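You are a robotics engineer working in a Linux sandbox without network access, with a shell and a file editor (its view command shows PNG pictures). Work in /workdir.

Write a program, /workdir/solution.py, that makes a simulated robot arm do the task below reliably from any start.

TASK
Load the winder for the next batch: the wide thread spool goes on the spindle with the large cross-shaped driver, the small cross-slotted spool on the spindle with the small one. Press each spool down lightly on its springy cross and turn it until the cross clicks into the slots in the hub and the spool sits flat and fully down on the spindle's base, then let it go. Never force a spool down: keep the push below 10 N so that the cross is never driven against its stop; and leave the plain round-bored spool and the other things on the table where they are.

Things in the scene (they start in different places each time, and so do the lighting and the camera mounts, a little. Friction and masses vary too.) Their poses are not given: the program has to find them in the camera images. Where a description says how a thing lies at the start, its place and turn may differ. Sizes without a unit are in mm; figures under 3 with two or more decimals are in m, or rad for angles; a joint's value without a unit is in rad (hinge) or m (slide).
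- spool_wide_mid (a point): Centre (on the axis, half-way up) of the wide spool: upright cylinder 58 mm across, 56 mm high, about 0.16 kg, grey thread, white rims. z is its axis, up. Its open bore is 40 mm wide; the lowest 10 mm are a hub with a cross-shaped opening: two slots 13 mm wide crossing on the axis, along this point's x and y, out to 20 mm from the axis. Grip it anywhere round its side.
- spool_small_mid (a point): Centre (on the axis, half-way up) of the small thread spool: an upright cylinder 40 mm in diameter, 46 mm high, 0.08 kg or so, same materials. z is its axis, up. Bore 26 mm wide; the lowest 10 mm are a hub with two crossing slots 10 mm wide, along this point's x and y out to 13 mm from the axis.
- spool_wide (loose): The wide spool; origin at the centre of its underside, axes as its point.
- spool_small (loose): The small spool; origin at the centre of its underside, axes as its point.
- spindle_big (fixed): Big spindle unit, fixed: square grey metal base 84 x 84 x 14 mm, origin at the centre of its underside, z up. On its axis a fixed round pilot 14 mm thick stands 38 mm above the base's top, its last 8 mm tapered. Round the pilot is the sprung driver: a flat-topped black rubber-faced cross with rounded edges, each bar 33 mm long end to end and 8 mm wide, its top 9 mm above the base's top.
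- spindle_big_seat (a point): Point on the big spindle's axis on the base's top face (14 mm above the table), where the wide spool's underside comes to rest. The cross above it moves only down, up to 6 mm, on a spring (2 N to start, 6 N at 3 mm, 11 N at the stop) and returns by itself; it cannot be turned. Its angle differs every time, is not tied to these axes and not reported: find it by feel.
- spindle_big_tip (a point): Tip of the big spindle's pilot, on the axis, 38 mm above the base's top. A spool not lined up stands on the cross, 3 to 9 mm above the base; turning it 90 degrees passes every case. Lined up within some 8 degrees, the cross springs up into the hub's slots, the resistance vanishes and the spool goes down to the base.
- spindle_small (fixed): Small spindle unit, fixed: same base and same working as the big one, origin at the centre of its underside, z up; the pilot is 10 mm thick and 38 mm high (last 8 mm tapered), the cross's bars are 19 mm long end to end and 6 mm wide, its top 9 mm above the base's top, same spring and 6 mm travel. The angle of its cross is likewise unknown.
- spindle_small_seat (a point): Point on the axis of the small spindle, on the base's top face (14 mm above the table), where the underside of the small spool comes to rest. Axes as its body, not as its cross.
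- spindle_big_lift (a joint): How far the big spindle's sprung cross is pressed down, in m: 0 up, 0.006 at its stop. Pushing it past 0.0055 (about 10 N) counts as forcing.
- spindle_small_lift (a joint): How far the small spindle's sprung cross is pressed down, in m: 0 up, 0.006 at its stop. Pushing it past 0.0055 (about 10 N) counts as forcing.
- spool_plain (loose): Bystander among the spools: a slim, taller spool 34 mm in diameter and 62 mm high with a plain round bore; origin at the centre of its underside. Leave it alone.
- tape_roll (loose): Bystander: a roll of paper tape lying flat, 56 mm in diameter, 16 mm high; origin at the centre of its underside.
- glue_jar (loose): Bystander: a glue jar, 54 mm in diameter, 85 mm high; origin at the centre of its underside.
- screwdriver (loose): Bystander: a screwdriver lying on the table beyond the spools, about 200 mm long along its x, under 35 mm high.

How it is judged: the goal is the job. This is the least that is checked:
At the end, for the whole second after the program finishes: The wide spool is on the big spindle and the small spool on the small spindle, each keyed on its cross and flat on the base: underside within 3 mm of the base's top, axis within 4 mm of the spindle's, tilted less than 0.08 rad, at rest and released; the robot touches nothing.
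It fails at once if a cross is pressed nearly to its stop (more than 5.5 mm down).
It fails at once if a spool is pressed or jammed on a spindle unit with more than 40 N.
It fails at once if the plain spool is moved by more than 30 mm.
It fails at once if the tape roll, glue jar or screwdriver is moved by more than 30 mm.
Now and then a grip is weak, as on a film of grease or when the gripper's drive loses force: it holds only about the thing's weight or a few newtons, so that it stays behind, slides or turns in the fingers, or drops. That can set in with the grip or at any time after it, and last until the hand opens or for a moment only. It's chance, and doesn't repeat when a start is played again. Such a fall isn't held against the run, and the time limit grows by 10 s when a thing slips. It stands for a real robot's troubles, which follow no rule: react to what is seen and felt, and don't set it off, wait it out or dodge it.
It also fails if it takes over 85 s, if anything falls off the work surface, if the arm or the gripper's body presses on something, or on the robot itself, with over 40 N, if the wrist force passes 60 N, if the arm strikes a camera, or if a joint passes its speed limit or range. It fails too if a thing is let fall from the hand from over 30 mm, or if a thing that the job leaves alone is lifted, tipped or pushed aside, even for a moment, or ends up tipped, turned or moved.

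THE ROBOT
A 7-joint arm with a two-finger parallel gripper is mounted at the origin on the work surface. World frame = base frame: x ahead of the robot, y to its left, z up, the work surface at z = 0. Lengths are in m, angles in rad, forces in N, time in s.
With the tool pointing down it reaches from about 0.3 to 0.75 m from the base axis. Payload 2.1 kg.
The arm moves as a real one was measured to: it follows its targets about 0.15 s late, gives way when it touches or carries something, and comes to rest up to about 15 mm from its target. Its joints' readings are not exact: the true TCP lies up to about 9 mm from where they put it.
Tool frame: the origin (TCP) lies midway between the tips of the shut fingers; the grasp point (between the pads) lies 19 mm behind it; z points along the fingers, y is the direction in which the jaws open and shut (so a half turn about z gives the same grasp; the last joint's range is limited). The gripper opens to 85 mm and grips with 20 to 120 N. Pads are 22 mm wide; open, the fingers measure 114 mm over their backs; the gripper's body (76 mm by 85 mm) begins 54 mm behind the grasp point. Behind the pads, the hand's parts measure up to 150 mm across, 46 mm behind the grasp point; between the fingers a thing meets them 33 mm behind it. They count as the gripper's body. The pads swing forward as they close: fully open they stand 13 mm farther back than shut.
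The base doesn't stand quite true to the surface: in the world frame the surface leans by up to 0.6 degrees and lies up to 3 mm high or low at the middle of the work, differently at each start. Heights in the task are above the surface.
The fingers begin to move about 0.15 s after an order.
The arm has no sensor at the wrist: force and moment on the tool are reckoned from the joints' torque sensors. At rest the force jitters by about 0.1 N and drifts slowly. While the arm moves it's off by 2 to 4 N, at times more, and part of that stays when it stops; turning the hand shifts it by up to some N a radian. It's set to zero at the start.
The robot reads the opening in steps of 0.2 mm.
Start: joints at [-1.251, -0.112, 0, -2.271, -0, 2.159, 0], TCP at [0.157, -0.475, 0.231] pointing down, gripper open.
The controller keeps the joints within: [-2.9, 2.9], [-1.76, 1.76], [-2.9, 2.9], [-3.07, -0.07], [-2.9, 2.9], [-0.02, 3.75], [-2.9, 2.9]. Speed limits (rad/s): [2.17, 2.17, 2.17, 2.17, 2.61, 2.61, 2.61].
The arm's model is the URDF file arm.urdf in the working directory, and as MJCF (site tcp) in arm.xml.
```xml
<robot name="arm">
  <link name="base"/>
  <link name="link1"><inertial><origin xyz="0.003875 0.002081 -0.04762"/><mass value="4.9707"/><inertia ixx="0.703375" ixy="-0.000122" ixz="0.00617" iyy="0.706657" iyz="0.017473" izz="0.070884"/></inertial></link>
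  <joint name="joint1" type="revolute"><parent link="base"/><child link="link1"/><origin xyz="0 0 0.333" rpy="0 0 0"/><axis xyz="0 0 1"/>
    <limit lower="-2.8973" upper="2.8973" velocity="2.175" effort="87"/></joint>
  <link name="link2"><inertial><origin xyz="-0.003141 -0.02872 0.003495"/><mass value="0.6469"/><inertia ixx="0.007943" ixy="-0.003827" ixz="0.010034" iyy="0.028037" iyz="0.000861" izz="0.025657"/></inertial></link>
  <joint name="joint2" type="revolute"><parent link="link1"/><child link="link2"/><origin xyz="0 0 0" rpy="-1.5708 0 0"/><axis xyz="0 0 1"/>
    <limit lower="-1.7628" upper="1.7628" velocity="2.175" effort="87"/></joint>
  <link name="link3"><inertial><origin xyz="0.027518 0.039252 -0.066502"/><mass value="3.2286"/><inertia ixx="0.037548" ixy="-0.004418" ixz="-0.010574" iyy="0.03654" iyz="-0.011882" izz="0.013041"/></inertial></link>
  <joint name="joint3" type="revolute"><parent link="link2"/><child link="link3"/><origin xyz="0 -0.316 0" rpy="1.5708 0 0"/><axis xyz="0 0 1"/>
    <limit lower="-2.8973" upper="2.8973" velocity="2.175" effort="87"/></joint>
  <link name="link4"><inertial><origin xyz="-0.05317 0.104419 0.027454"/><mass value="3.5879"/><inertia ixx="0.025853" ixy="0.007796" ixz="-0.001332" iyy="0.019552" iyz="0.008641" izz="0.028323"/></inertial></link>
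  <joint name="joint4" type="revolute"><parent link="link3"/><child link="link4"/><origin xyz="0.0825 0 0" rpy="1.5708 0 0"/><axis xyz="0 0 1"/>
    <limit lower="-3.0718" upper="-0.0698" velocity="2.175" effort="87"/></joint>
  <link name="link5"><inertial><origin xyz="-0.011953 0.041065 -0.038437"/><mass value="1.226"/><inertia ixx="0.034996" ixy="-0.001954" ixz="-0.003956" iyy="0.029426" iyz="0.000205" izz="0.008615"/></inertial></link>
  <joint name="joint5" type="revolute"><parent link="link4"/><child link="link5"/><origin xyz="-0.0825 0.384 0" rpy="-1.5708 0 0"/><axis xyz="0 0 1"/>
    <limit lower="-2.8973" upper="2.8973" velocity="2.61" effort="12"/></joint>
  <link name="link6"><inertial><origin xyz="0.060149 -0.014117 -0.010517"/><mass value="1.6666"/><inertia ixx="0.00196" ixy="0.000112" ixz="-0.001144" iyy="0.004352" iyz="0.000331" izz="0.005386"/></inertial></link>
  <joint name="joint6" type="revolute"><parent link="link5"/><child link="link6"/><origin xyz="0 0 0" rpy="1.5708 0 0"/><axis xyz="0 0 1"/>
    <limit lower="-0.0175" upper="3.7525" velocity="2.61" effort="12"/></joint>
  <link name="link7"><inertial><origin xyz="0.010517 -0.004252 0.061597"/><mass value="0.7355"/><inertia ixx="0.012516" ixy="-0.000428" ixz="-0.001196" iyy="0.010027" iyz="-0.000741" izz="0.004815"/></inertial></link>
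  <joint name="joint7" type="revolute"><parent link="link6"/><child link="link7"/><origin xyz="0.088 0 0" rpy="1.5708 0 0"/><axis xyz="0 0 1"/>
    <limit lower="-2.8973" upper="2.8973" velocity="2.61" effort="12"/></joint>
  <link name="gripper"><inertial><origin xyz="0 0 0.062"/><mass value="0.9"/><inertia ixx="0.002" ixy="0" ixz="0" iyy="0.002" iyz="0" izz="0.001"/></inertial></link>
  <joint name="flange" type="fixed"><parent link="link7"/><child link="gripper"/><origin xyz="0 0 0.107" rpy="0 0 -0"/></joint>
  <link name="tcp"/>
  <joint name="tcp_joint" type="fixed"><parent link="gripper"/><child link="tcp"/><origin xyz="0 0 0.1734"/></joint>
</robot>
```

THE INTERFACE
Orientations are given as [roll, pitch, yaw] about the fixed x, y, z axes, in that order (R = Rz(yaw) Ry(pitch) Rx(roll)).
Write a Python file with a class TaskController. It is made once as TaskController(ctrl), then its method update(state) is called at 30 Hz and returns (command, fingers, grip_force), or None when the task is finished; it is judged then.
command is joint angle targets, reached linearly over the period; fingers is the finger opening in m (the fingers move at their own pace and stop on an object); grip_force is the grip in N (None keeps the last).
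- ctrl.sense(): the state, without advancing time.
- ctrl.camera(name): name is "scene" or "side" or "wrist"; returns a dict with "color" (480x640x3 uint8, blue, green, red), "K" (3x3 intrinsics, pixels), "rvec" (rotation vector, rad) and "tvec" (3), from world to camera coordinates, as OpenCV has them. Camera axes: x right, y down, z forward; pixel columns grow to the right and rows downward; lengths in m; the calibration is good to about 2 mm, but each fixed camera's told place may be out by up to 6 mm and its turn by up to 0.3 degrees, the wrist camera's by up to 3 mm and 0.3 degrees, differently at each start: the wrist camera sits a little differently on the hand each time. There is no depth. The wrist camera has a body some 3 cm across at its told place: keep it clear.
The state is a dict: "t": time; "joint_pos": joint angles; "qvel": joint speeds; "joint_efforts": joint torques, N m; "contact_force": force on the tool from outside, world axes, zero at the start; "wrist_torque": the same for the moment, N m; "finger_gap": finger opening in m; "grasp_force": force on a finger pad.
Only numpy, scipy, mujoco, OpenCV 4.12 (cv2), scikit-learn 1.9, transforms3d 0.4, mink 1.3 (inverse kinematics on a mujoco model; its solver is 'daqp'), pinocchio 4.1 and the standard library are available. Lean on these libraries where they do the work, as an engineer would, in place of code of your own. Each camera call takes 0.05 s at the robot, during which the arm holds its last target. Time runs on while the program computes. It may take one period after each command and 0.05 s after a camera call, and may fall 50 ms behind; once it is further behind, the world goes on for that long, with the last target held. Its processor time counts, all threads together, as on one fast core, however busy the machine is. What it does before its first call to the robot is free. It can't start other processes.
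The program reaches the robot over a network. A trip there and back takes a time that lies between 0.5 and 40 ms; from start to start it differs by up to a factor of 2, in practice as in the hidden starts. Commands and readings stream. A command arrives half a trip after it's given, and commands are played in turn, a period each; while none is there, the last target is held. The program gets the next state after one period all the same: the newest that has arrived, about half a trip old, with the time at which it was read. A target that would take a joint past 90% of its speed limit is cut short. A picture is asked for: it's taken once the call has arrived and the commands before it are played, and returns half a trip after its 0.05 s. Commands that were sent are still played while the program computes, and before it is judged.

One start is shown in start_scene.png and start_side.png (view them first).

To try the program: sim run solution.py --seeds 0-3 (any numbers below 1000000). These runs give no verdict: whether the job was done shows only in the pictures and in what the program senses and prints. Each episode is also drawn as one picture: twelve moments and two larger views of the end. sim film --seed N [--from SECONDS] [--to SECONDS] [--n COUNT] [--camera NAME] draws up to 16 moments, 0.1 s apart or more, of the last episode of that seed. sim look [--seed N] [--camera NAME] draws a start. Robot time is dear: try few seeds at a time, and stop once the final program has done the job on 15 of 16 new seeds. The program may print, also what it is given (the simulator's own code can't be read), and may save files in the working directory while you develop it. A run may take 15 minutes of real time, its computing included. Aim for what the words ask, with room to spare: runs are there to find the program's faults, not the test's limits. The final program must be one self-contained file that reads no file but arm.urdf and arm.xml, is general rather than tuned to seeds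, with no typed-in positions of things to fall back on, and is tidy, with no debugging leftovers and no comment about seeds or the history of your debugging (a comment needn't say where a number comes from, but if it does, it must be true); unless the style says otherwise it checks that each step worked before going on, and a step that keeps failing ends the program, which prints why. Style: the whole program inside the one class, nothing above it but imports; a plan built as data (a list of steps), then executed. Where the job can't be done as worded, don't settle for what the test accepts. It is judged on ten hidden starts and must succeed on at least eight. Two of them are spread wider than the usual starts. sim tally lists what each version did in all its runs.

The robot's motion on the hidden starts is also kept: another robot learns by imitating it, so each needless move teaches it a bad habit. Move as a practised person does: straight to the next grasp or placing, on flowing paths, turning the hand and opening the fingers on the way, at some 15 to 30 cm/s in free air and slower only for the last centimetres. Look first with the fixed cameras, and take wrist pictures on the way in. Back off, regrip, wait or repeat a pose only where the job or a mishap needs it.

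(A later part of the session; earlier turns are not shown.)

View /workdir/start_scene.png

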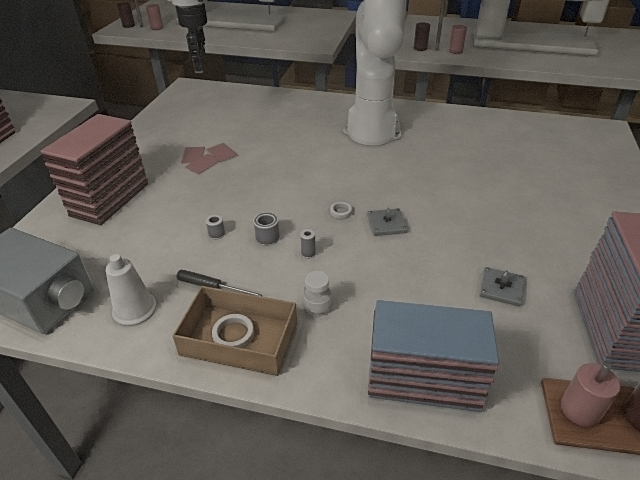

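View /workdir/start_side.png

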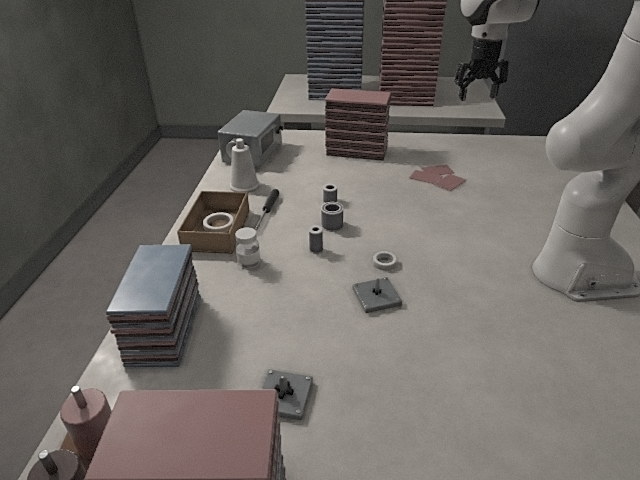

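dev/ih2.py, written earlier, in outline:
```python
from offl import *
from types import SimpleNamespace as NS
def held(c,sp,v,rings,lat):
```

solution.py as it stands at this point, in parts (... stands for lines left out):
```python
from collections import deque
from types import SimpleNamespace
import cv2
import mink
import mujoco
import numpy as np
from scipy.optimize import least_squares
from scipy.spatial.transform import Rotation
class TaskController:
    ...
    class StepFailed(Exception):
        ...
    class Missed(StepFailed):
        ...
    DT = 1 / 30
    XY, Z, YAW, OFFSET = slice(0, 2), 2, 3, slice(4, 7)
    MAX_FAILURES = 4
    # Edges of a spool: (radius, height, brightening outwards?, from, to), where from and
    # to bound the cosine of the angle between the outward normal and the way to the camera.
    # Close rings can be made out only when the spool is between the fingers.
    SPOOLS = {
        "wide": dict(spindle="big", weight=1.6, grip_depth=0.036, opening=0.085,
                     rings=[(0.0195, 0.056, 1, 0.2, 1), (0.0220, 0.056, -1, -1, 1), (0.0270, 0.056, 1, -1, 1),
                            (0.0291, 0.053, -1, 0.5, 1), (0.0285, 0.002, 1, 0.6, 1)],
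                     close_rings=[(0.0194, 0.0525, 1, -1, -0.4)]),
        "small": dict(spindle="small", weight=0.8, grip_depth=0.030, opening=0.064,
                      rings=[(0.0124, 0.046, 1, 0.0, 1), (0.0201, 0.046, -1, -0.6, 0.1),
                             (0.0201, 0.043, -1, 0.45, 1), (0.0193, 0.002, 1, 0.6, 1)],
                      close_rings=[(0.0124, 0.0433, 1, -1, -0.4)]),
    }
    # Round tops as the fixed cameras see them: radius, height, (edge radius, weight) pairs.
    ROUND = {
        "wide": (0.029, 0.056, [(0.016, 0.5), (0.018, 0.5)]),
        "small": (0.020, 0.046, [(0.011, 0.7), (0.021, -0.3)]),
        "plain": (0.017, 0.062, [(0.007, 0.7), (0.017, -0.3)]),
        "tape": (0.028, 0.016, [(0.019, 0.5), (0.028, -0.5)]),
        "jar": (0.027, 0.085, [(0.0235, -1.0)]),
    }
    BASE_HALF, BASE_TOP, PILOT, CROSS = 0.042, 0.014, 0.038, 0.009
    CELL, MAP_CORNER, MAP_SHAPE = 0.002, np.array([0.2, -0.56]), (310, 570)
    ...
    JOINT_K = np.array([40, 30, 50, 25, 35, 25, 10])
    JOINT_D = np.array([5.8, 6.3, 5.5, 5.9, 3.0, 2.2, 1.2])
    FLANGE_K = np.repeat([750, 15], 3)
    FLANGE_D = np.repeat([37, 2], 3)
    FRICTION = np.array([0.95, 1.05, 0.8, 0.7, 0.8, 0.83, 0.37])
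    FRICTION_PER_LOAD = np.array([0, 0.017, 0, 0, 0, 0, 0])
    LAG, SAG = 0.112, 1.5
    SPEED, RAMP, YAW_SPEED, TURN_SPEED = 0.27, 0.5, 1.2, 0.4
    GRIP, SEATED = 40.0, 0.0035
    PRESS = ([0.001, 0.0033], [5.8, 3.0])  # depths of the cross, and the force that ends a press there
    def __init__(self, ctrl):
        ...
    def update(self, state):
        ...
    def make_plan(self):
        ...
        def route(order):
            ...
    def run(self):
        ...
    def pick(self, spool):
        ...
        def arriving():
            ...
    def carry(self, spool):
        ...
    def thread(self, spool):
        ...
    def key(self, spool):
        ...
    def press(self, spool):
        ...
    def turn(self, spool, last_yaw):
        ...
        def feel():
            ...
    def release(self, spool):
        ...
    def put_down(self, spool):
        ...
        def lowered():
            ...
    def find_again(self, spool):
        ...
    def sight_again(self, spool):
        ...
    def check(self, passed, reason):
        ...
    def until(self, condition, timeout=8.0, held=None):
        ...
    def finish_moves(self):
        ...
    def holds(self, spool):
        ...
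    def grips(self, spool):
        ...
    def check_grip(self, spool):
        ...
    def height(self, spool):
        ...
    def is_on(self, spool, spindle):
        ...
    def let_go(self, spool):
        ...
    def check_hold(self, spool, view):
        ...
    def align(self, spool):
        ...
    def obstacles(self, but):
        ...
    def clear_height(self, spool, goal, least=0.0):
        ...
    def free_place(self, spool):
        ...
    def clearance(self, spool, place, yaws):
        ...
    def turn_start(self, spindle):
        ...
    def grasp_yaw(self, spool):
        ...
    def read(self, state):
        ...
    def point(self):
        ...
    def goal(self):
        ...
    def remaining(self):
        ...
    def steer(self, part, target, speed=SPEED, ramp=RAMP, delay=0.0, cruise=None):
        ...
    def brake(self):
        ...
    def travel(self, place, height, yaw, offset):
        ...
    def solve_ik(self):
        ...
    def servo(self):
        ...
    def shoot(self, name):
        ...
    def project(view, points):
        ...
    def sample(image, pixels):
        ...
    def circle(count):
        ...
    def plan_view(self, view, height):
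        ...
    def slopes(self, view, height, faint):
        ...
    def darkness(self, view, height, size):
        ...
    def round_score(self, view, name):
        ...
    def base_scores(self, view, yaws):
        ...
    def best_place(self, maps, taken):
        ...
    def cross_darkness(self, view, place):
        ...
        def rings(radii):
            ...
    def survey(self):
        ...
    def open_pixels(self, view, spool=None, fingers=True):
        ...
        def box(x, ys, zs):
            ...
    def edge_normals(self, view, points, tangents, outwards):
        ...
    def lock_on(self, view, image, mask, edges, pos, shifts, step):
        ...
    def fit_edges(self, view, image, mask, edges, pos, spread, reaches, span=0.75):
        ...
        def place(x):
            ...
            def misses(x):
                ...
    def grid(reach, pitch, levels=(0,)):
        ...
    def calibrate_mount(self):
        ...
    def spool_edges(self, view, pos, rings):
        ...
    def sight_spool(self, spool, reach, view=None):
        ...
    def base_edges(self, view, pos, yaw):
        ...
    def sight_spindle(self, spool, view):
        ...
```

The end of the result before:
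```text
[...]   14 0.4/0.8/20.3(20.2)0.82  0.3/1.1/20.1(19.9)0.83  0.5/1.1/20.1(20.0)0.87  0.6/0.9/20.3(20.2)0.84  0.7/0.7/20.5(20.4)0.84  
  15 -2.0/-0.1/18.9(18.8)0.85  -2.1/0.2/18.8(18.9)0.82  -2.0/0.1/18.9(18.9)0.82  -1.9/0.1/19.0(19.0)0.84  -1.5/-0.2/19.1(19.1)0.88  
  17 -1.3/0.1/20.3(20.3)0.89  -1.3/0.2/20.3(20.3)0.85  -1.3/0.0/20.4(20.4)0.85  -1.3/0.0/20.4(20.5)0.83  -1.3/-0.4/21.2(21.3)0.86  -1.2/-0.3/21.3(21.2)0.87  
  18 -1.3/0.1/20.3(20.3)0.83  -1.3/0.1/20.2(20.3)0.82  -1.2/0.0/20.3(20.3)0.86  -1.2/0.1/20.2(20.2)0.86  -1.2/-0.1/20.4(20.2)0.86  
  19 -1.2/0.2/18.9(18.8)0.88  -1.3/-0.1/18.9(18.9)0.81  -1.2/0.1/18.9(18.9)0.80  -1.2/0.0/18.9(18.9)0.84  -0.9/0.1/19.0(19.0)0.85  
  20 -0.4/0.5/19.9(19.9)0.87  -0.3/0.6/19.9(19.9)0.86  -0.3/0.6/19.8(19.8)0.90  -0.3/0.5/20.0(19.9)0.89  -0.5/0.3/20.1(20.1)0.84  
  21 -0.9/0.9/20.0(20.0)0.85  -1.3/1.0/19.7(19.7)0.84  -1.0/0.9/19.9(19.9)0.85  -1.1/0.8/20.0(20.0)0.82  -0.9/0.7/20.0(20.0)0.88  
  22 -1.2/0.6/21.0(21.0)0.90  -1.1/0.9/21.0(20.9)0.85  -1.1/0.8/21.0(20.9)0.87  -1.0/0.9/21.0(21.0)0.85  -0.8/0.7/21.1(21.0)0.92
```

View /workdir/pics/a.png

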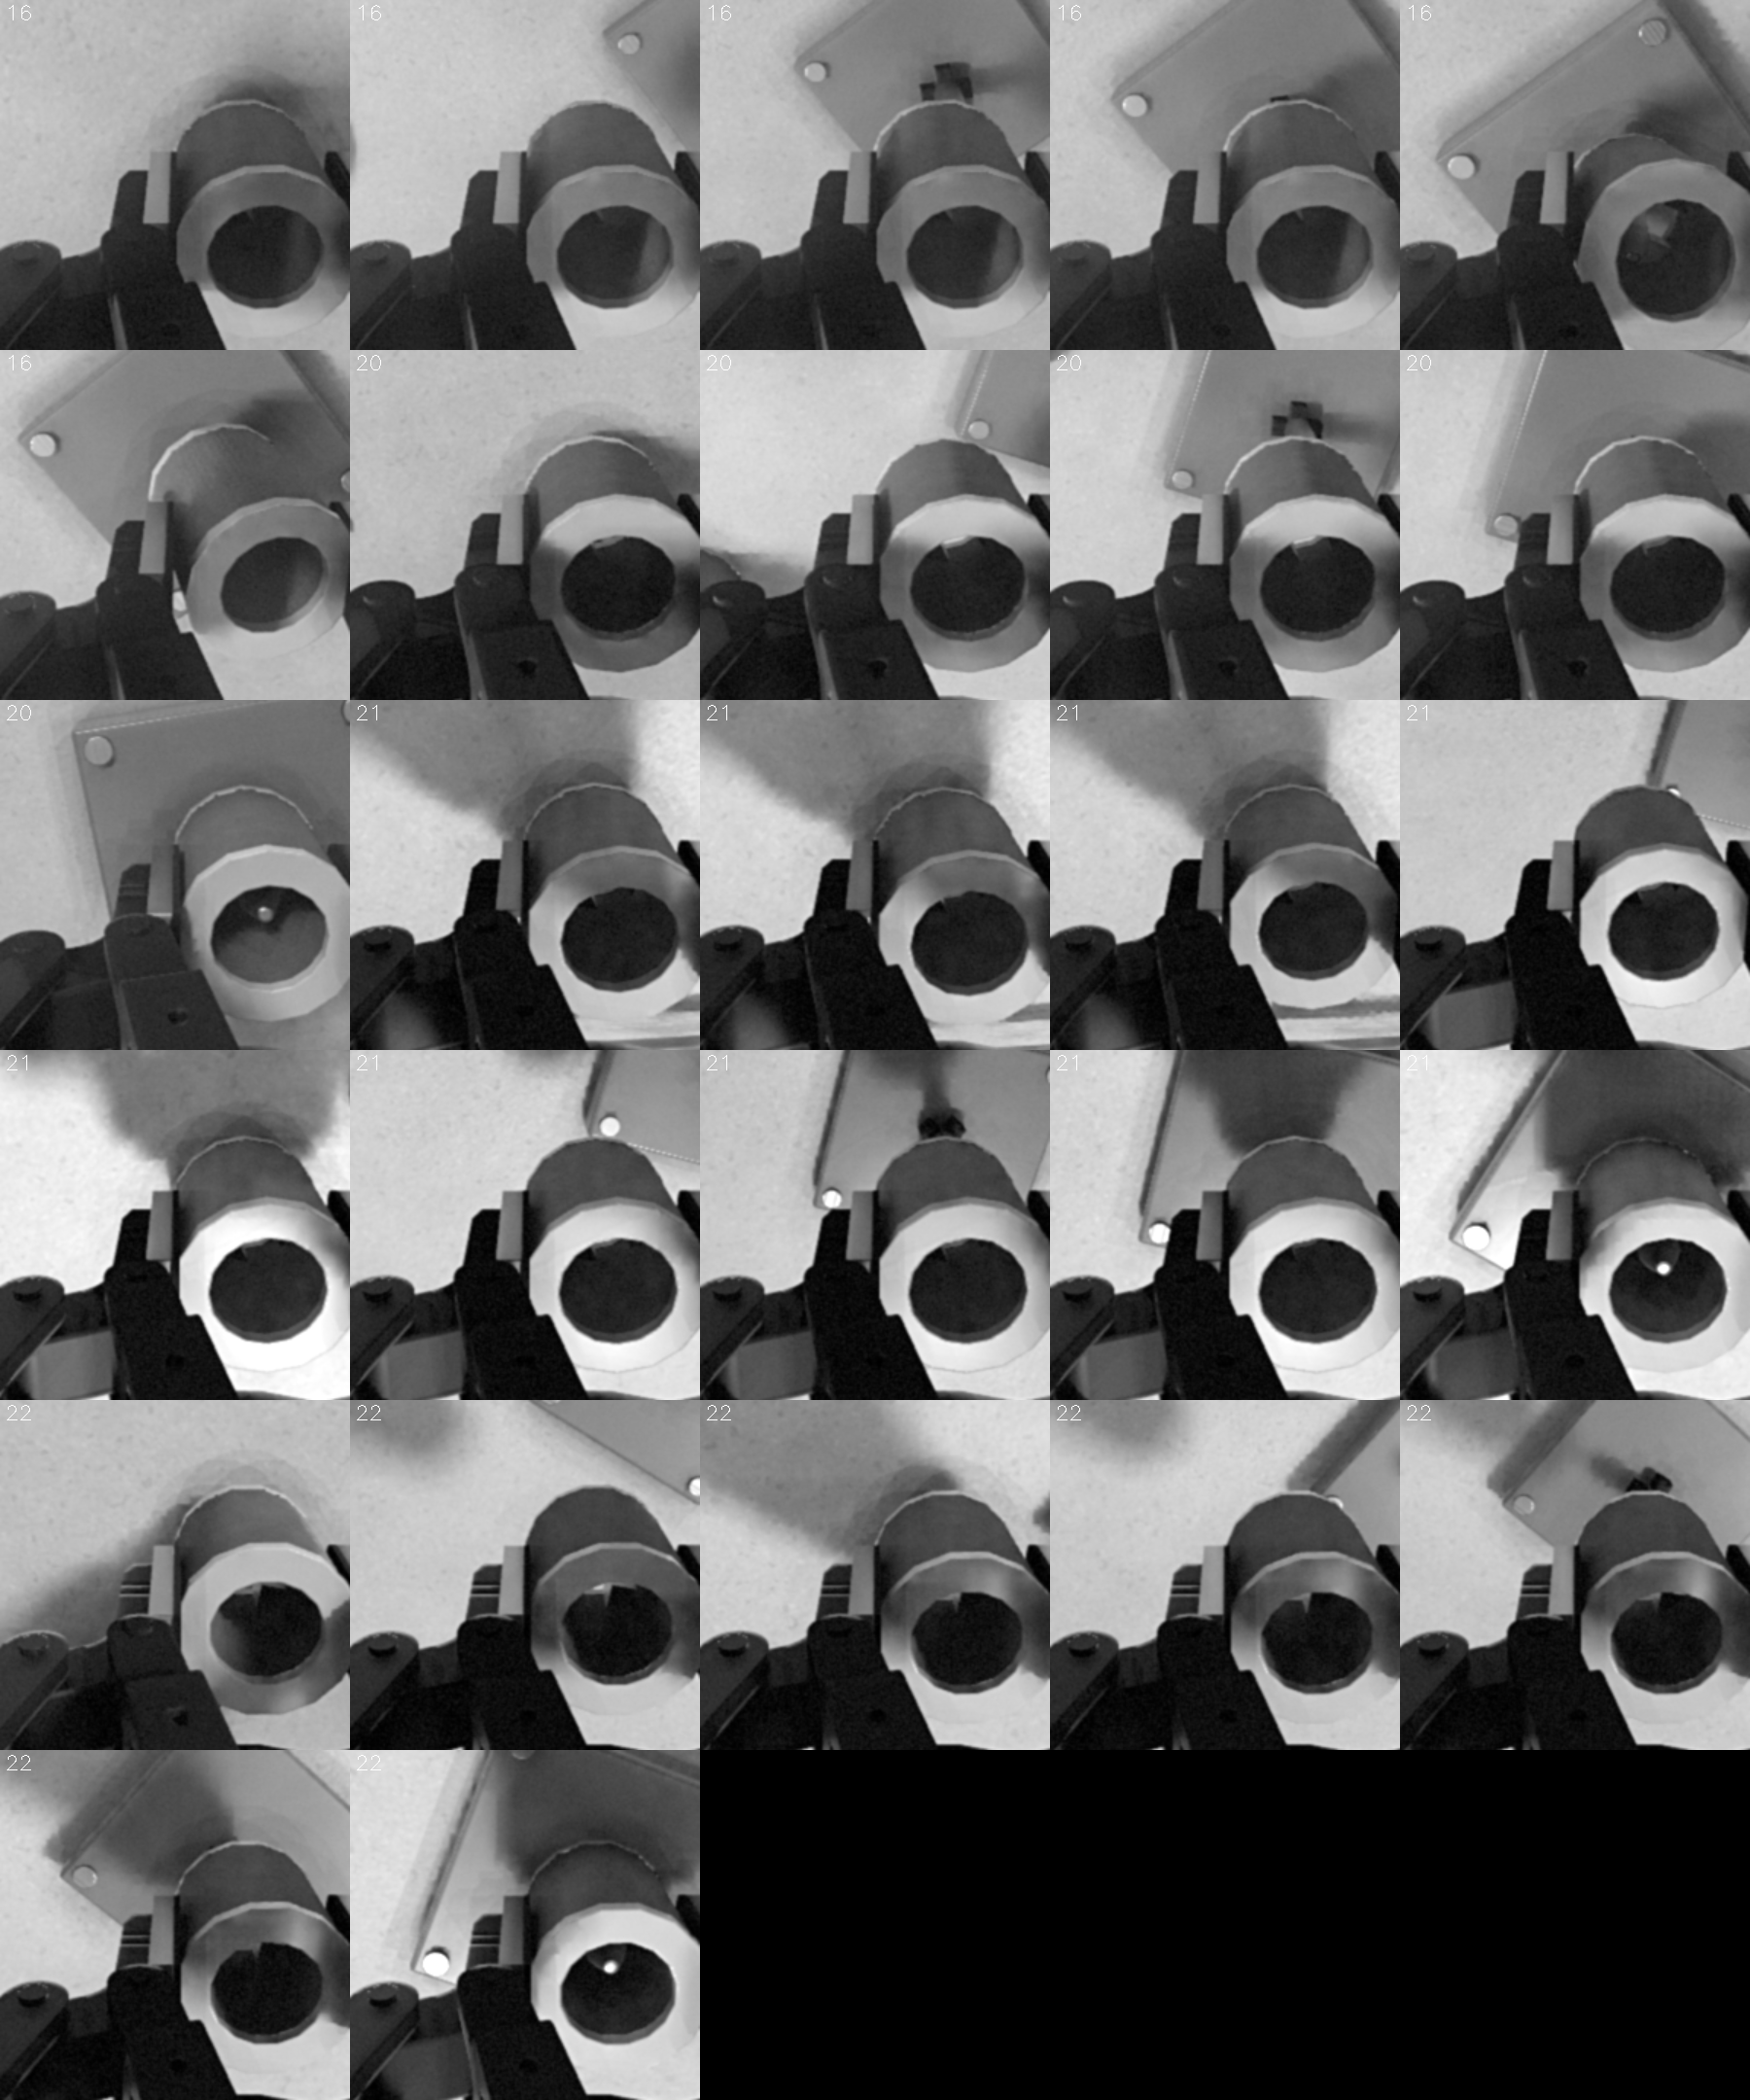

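```bash
cd /workdir/dev; cat > ih3.py <<'EOF'
from ih2 import *
def held(c,sp,v,rings,lat,pen):
    mask=c.open_pixels(v,fingers=False);P,Tn,O=c.spool_edges(v,sp.pos,rings)
    sh0=np.array([(x,y,z) for x in np.arange(-3,4)*1e-3 for y in(-.001,0,.001) for z in np.arange(-.012,.025,.0015)]);sh=sh0@v.axes.T
    _,n=c.edge_normals(v,sp.pos+P,Tn,O);px=c.project(v,sp.pos+P+sh[:,None]);rise=c.sample(v.grey,px+1.5*n)-c.sample(v.grey,px-1.5*n)
    sc=(np.tanh(rise/20)*c.sample(mask,px)).mean(1)-pen*np.minimum(np.linalg.norm(sh0*[3,3,1],axis=1)/.01,1);pos=sp.pos+sh[sc.argmax()]
    pos,lean,share=c.fit_edges(v,v.grey,mask,c.spool_edges(v,pos,rings),pos,np.array([lat,lat,.003,.01,.01,1e-5]),(3,2))
    return pos,share
r=T.SPOOLS['small'];r0=r['rings']+r['close_rings'];r1=r0+[(.0124,.045,1,-.39,-.01)];r2=r1+[(.0201,.046,-1,-1,-.6)]
rng=np.random.default_rng(0)
for nm,rings in(('r0',r0),('r1',r1)):
 for pen in(0,.1,.2):
  for slide in (0,.005,-.008):
    E=[]
    for s,n,v,off,old,k in D:
        if n!='small' or (s==16 and old[2]>.019): continue
        true=np.median([d[4] for d in D if d[0]==s and d[1]==n],axis=0)
        for _ in range(3):
            p,sh=held(c,NS(pos=v.tcp+v.axes@(true*[1,0,1]+rng.normal(0,1,3)*[.001,0,.0013]+[0,0,slide])),v,rings,.002,pen);E.append([s,*(1e3*(v.axes.T@(p-v.tcp)-true)),sh])
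    E=np.array(E);print(nm,pen,slide,'mean',E[:,1:].mean(0),'sd',E[:,1:].std(0),'bad',E[abs(E[:,3])>2][:,[0,3]].round(0).tolist())
EOF
python ih3.py
```

```text
r0 0 0 mean [-0.101 -0.121  0.174  0.832] sd [0.473 0.159 0.835 0.033] bad [[21.0, -7.0], [21.0, -7.0], [21.0, -7.0]]
r0 0 0.005 mean [-0.119 -0.117  0.124  0.832] sd [0.488 0.162 1.027 0.035] bad [[21.0, -7.0], [21.0, -7.0], [21.0, -7.0], [21.0, -7.0], [21.0, -7.0]]
r0 0 -0.008 mean [-0.107 -0.119  0.152  0.833] sd [0.487 0.157 0.899 0.034] bad [[21.0, -7.0], [21.0, -7.0], [21.0, -7.0], [22.0, -6.0]]
r0 0.1 0 mean [-0.12  -0.118  0.122  0.832] sd [0.468 0.157 1.002 0.035] bad [[7.0, -6.0], [21.0, -7.0], [21.0, -7.0], [21.0, -7.0], [21.0, -7.0]]
r0 0.1 0.005 mean [-0.074 -0.127  0.243  0.833] sd [0.493 0.148 1.045 0.032] bad [[21.0, -7.0], [21.0, -7.0], [21.0, -7.0], [21.0, 8.0], [21.0, 7.0]]
r0 0.1 -0.008 mean [-0.111 -0.119  0.149  0.831] sd [0.467 0.16  0.905 0.035] bad [[19.0, -6.0], [21.0, -7.0], [21.0, -7.0], [21.0, -7.0]]
r0 0.2 0 mean [-0.097 -0.125  0.203  0.832] sd [0.432 0.15  0.633 0.035] bad [[21.0, -7.0], [21.0, -4.0]]
r0 0.2 0.005 mean [-0.07  -0.131  0.262  0.834] sd [0.384 0.15  0.338 0.032] bad []
r0 0.2 -0.008 mean [-0.208 -0.094 -0.153  0.825] sd [0.62  0.184 1.625 0.047] bad [[7.0, -6.0], [7.0, -6.0], [7.0, -6.0], [7.0, -6.0], [15.0, -6.0], [19.0, -6.0], [21.0, -7.0], [21.0, -7.0], [21.0, -7.0], [21.0, -7.0], [21.0, -7.0], [21.0, -7.0], [21.0, -5.0], [22.0, -6.0], [22.0, -7.0], [22.0, -6.0]]
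r1 0 0 mean [-0.062 -0.128  0.304  0.826] sd [0.487 0.134 1.131 0.035] bad [[21.0, -7.0], [21.0, 8.0], [21.0, 8.0], [21.0, 7.0], [21.0, 7.0], [21.0, -7.0]]
r1 0 0.005 mean [-0.066 -0.129  0.293  0.824] sd [0.478 0.136 1.081 0.039] bad [[21.0, -7.0], [21.0, 7.0], [21.0, 5.0], [21.0, 7.0], [21.0, 7.0], [21.0, -7.0]]
r1 0 -0.008 mean [-0.065 -0.129  0.301  0.824] sd [0.456 0.133 0.946 0.037] bad [[21.0, 8.0], [21.0, 7.0], [21.0, 7.0], [21.0, -7.0]]
r1 0.1 0 mean [-0.092 -0.117  0.218  0.824] sd [0.402 0.15  0.558 0.037] bad [[21.0, -7.0]]
r1 0.1 0.005 mean [-0.082 -0.121  0.231  0.823] sd [0.425 0.146 0.576 0.039] bad [[21.0, -7.0]]
r1 0.1 -0.008 mean [-0.082 -0.123  0.241  0.822] sd [0.558 0.146 1.442 0.039] bad [[15.0, -6.0], [21.0, -7.0], [21.0, -7.0], [21.0, -7.0], [21.0, 8.0], [21.0, 8.0], [21.0, 8.0], [21.0, 7.0], [21.0, 7.0], [21.0, -7.0], [21.0, -4.0]]
r1 0.2 0 mean [-0.082 -0.123  0.245  0.823] sd [0.413 0.141 0.692 0.037] bad [[21.0, 7.0], [22.0, -6.0]]
r1 0.2 0.005 mean [-0.052 -0.131  0.318  0.823] sd [0.369 0.145 0.645 0.04 ] bad [[21.0, 7.0], [22.0, 5.0], [22.0, 3.0]]
r1 0.2 -0.008 mean [-0.111 -0.115  0.168  0.822] sd [0.497 0.148 1.121 0.043] bad [[21.0, -7.0], [21.0, 8.0], [21.0, 8.0], [21.0, -5.0], [21.0, -7.0], [21.0, -4.0], [22.0, -6.0]]
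```

```bash
cd /workdir/dev; python - <<'EOF'
s=open('ih3.py').read()
s=s.replace("for nm,rings in(('r0',r0),('r1',r1)):\n for pen in(0,.1,.2):","far=[(.0124,.046,1,-1,-.01)];r3=r0+far;r4=r3+[(.0201,.046,1,.6,1)]\nfor nm,rings in(('r3',r3),('r4',r4),('r5',r['rings']+far),('r6',r['rings']+[(.0124,.043,1,-1,-.6)]+far)):\n for pen in(0,.1):")
open('ih3.py','w').write(s)
EOF
python ih3.py | cut -c1-260
```

```text
r3 0 0 mean [-0.029 -0.13   0.414  0.838] sd [0.552 0.168 1.618 0.041] bad [[9.0, 6.0], [9.0, 6.0], [9.0, 6.0], [10.0, 7.0], [17.0, 5.0], [17.0, 6.0], [18.0, 5.0], [18.0, 5.0], [18.0, 5.0], [20.0, 5.0], [21.0, 7.0], [21.0, 7.0], [21.0, 7.0], [21.0, 6.0], [21.0
r3 0 0.005 mean [-0.057 -0.123  0.333  0.839] sd [0.557 0.151 1.464 0.04 ] bad [[9.0, 6.0], [9.0, 6.0], [9.0, 6.0], [17.0, 5.0], [17.0, 6.0], [18.0, 6.0], [20.0, 5.0], [20.0, 5.0], [21.0, 7.0], [21.0, 7.0], [21.0, 7.0], [21.0, 6.0], [21.0, 6.0], [21.0, 7.0]]
r3 0 -0.008 mean [-0.018 -0.135  0.44   0.836] sd [0.563 0.18  1.626 0.044] bad [[9.0, 6.0], [9.0, 6.0], [9.0, 6.0], [9.0, 6.0], [11.0, 6.0], [11.0, 6.0], [17.0, 5.0], [18.0, 5.0], [18.0, 5.0], [18.0, 5.0], [20.0, 5.0], [20.0, 5.0], [21.0, 7.0], [21.0, 7.0], [
r3 0.1 0 mean [-0.101 -0.107  0.185  0.843] sd [0.451 0.123 1.13  0.03 ] bad [[18.0, 5.0], [21.0, 7.0], [21.0, 7.0], [21.0, 7.0], [21.0, 6.0], [21.0, 6.0], [21.0, 6.0]]
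r3 0.1 0.005 mean [-0.042 -0.125  0.363  0.84 ] sd [0.474 0.158 1.49  0.041] bad [[17.0, 5.0], [17.0, 6.0], [18.0, 5.0], [18.0, 5.0], [18.0, 7.0], [20.0, 5.0], [21.0, 7.0], [21.0, 7.0], [21.0, 7.0], [21.0, 7.0], [21.0, 6.0], [21.0, 6.0], [22.0, 6.0], [22.0, 6.
r3 0.1 -0.008 mean [-0.018 -0.135  0.453  0.835] sd [0.603 0.18  1.668 0.049] bad [[9.0, 6.0], [9.0, 6.0], [9.0, 6.0], [10.0, 7.0], [13.0, 6.0], [17.0, 6.0], [18.0, 5.0], [18.0, 5.0], [18.0, 5.0], [18.0, 5.0], [18.0, 5.0], [18.0, 6.0], [20.0, 5.0], [20.0, 5.0]
r4 0 0 mean [-0.059 -0.121  0.307  0.797] sd [0.503 0.146 1.309 0.046] bad [[18.0, 6.0], [18.0, 5.0], [18.0, 6.0], [21.0, 7.0], [21.0, 7.0], [21.0, 7.0], [21.0, 7.0], [21.0, 6.0], [21.0, 6.0], [22.0, 6.0]]
r4 0 0.005 mean [-0.07  -0.118  0.268  0.797] sd [0.5   0.136 1.212 0.045] bad [[18.0, 6.0], [18.0, 6.0], [21.0, 7.0], [21.0, 7.0], [21.0, 7.0], [21.0, 6.0], [21.0, 7.0], [21.0, 6.0]]
r4 0 -0.008 mean [-0.033 -0.128  0.377  0.796] sd [0.504 0.156 1.423 0.048] bad [[18.0, 5.0], [18.0, 5.0], [18.0, 6.0], [18.0, 6.0], [18.0, 6.0], [18.0, 6.0], [18.0, 7.0], [21.0, 7.0], [21.0, 7.0], [21.0, 7.0], [21.0, 6.0], [21.0, 7.0], [21.0, 6.0]]
r4 0.1 0 mean [-0.09  -0.108  0.219  0.8  ] sd [0.474 0.127 1.12  0.043] bad [[21.0, 7.0], [21.0, 7.0], [21.0, 7.0], [21.0, 6.0], [21.0, 6.0], [21.0, 6.0]]
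r4 0.1 0.005 mean [-0.056 -0.12   0.31   0.797] sd [0.483 0.143 1.26  0.046] bad [[18.0, 5.0], [18.0, 5.0], [20.0, 5.0], [20.0, 5.0], [21.0, 7.0], [21.0, 7.0], [21.0, 7.0], [21.0, 6.0], [21.0, 6.0], [21.0, 6.0]]
r4 0.1 -0.008 mean [-0.068 -0.118  0.286  0.798] sd [0.516 0.143 1.281 0.047] bad [[18.0, 7.0], [20.0, 5.0], [20.0, 5.0], [21.0, 7.0], [21.0, 7.0], [21.0, 7.0], [21.0, 7.0], [21.0, 7.0], [21.0, 6.0]]
r5 0 0 mean [ 0.815 -0.429  3.039  0.807] sd [0.985 0.384 3.118 0.045] bad [[7.0, 6.0], [7.0, 6.0], [8.0, 6.0], [8.0, 6.0], [8.0, 6.0], [8.0, 6.0], [8.0, 6.0], [8.0, 6.0], [8.0, 6.0], [8.0, 6.0], [8.0, 6.0], [9.0, 6.0], [9.0, 6.0], [9.0, 6.0], [9.0, 6.0], [9.0
r5 0 0.005 mean [ 0.768 -0.416  2.905  0.809] sd [0.983 0.377 3.145 0.044] bad [[7.0, 6.0], [8.0, 6.0], [8.0, 6.0], [8.0, 6.0], [8.0, 6.0], [8.0, 6.0], [8.0, 6.0], [8.0, 6.0], [8.0, 6.0], [8.0, 6.0], [9.0, 6.0], [9.0, 6.0], [9.0, 6.0], [9.0, 6.0], [9.0, 6.0], 
r5 0 -0.008 mean [ 0.757 -0.412  2.867  0.812] sd [0.995 0.384 3.183 0.042] bad [[7.0, 6.0], [7.0, 6.0], [8.0, 6.0], [8.0, 6.0], [8.0, 6.0], [8.0, 6.0], [8.0, 6.0], [8.0, 6.0], [8.0, 6.0], [8.0, 6.0], [9.0, 6.0], [9.0, 6.0], [9.0, 6.0], [9.0, 6.0], [9.0, 6.0],
r5 0.1 0 mean [ 0.392 -0.282  1.73   0.82 ] sd [0.861 0.329 2.898 0.034] bad [[8.0, 6.0], [8.0, 6.0], [9.0, 6.0], [9.0, 6.0], [9.0, 6.0], [9.0, 6.0], [9.0, 6.0], [9.0, 6.0], [10.0, 6.0], [10.0, 7.0], [10.0, 6.0], [10.0, 6.0], [10.0, 6.0], [10.0, 6.0], [10.0, 6
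r5 0.1 0.005 mean [ 0.591 -0.35   2.344  0.814] sd [0.941 0.362 3.106 0.039] bad [[8.0, 6.0], [8.0, 6.0], [8.0, 6.0], [8.0, 6.0], [9.0, 6.0], [9.0, 6.0], [9.0, 6.0], [9.0, 6.0], [9.0, 6.0], [9.0, 6.0], [9.0, 6.0], [9.0, 6.0], [9.0, 6.0], [9.0, 6.0], [9.0, 6.0]
r5 0.1 -0.008 mean [ 0.662 -0.379  2.58   0.814] sd [0.974 0.366 3.169 0.039] bad [[8.0, 6.0], [8.0, 6.0], [8.0, 6.0], [8.0, 6.0], [8.0, 6.0], [8.0, 6.0], [9.0, 6.0], [9.0, 6.0], [9.0, 6.0], [9.0, 6.0], [9.0, 6.0], [9.0, 6.0], [9.0, 6.0], [9.0, 6.0], [9.0, 6.0
r6 0 0 mean [ 0.057 -0.171  0.642  0.828] sd [0.745 0.244 2.26  0.058] bad [[9.0, 6.0], [9.0, 6.0], [9.0, 6.0], [9.0, 6.0], [9.0, 6.0], [9.0, 6.0], [9.0, 6.0], [10.0, 7.0], [11.0, 6.0], [11.0, 6.0], [11.0, 6.0], [11.0, 6.0], [11.0, 6.0], [11.0, 6.0], [12.0, 6.
r6 0 0.005 mean [ 0.094 -0.178  0.758  0.826] sd [0.756 0.264 2.373 0.06 ] bad [[9.0, 6.0], [9.0, 6.0], [9.0, 6.0], [9.0, 6.0], [9.0, 6.0], [9.0, 6.0], [9.0, 6.0], [9.0, 6.0], [9.0, 6.0], [10.0, 7.0], [10.0, 7.0], [10.0, 7.0], [10.0, 6.0], [11.0, 6.0], [11.0, 
r6 0 -0.008 mean [-0.012 -0.143  0.409  0.833] sd [0.661 0.211 1.965 0.053] bad [[9.0, 6.0], [9.0, 6.0], [9.0, 6.0], [10.0, 6.0], [10.0, 6.0], [13.0, 6.0], [17.0, 5.0], [17.0, 5.0], [17.0, 6.0], [17.0, 6.0], [18.0, 5.0], [18.0, 5.0], [18.0, 5.0], [18.0, 5.0], 
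r6 0.1 0 mean [-0.127 -0.105  0.035  0.843] sd [0.535 0.153 1.392 0.036] bad [[18.0, 5.0], [18.0, 5.0], [18.0, 7.0], [18.0, 7.0], [20.0, 5.0], [21.0, 7.0], [21.0, 7.0], [21.0, 7.0], [21.0, 6.0], [21.0, 6.0], [21.0, 6.0]]
r6 0.1 0.005 mean [ 0.016 -0.154  0.494  0.834] sd [0.691 0.214 2.051 0.051] bad [[9.0, 6.0], [9.0, 6.0], [10.0, 7.0], [11.0, 6.0], [11.0, 6.0], [12.0, 6.0], [17.0, 5.0], [17.0, 5.0], [17.0, 5.0], [17.0, 5.0], [17.0, 6.0], [18.0, 5.0], [18.0, 5.0], [18.0, 5.0]
r6 0.1 -0.008 mean [ 0.03  -0.159  0.549  0.828] sd [0.691 0.235 2.15  0.058] bad [[9.0, 6.0], [9.0, 6.0], [9.0, 6.0], [9.0, 6.0], [9.0, 6.0], [10.0, 6.0], [11.0, 6.0], [13.0, 6.0], [13.0, 6.0], [13.0, 6.0], [17.0, 5.0], [17.0, 5.0], [18.0, 5.0], [18.0, 5.0],
```

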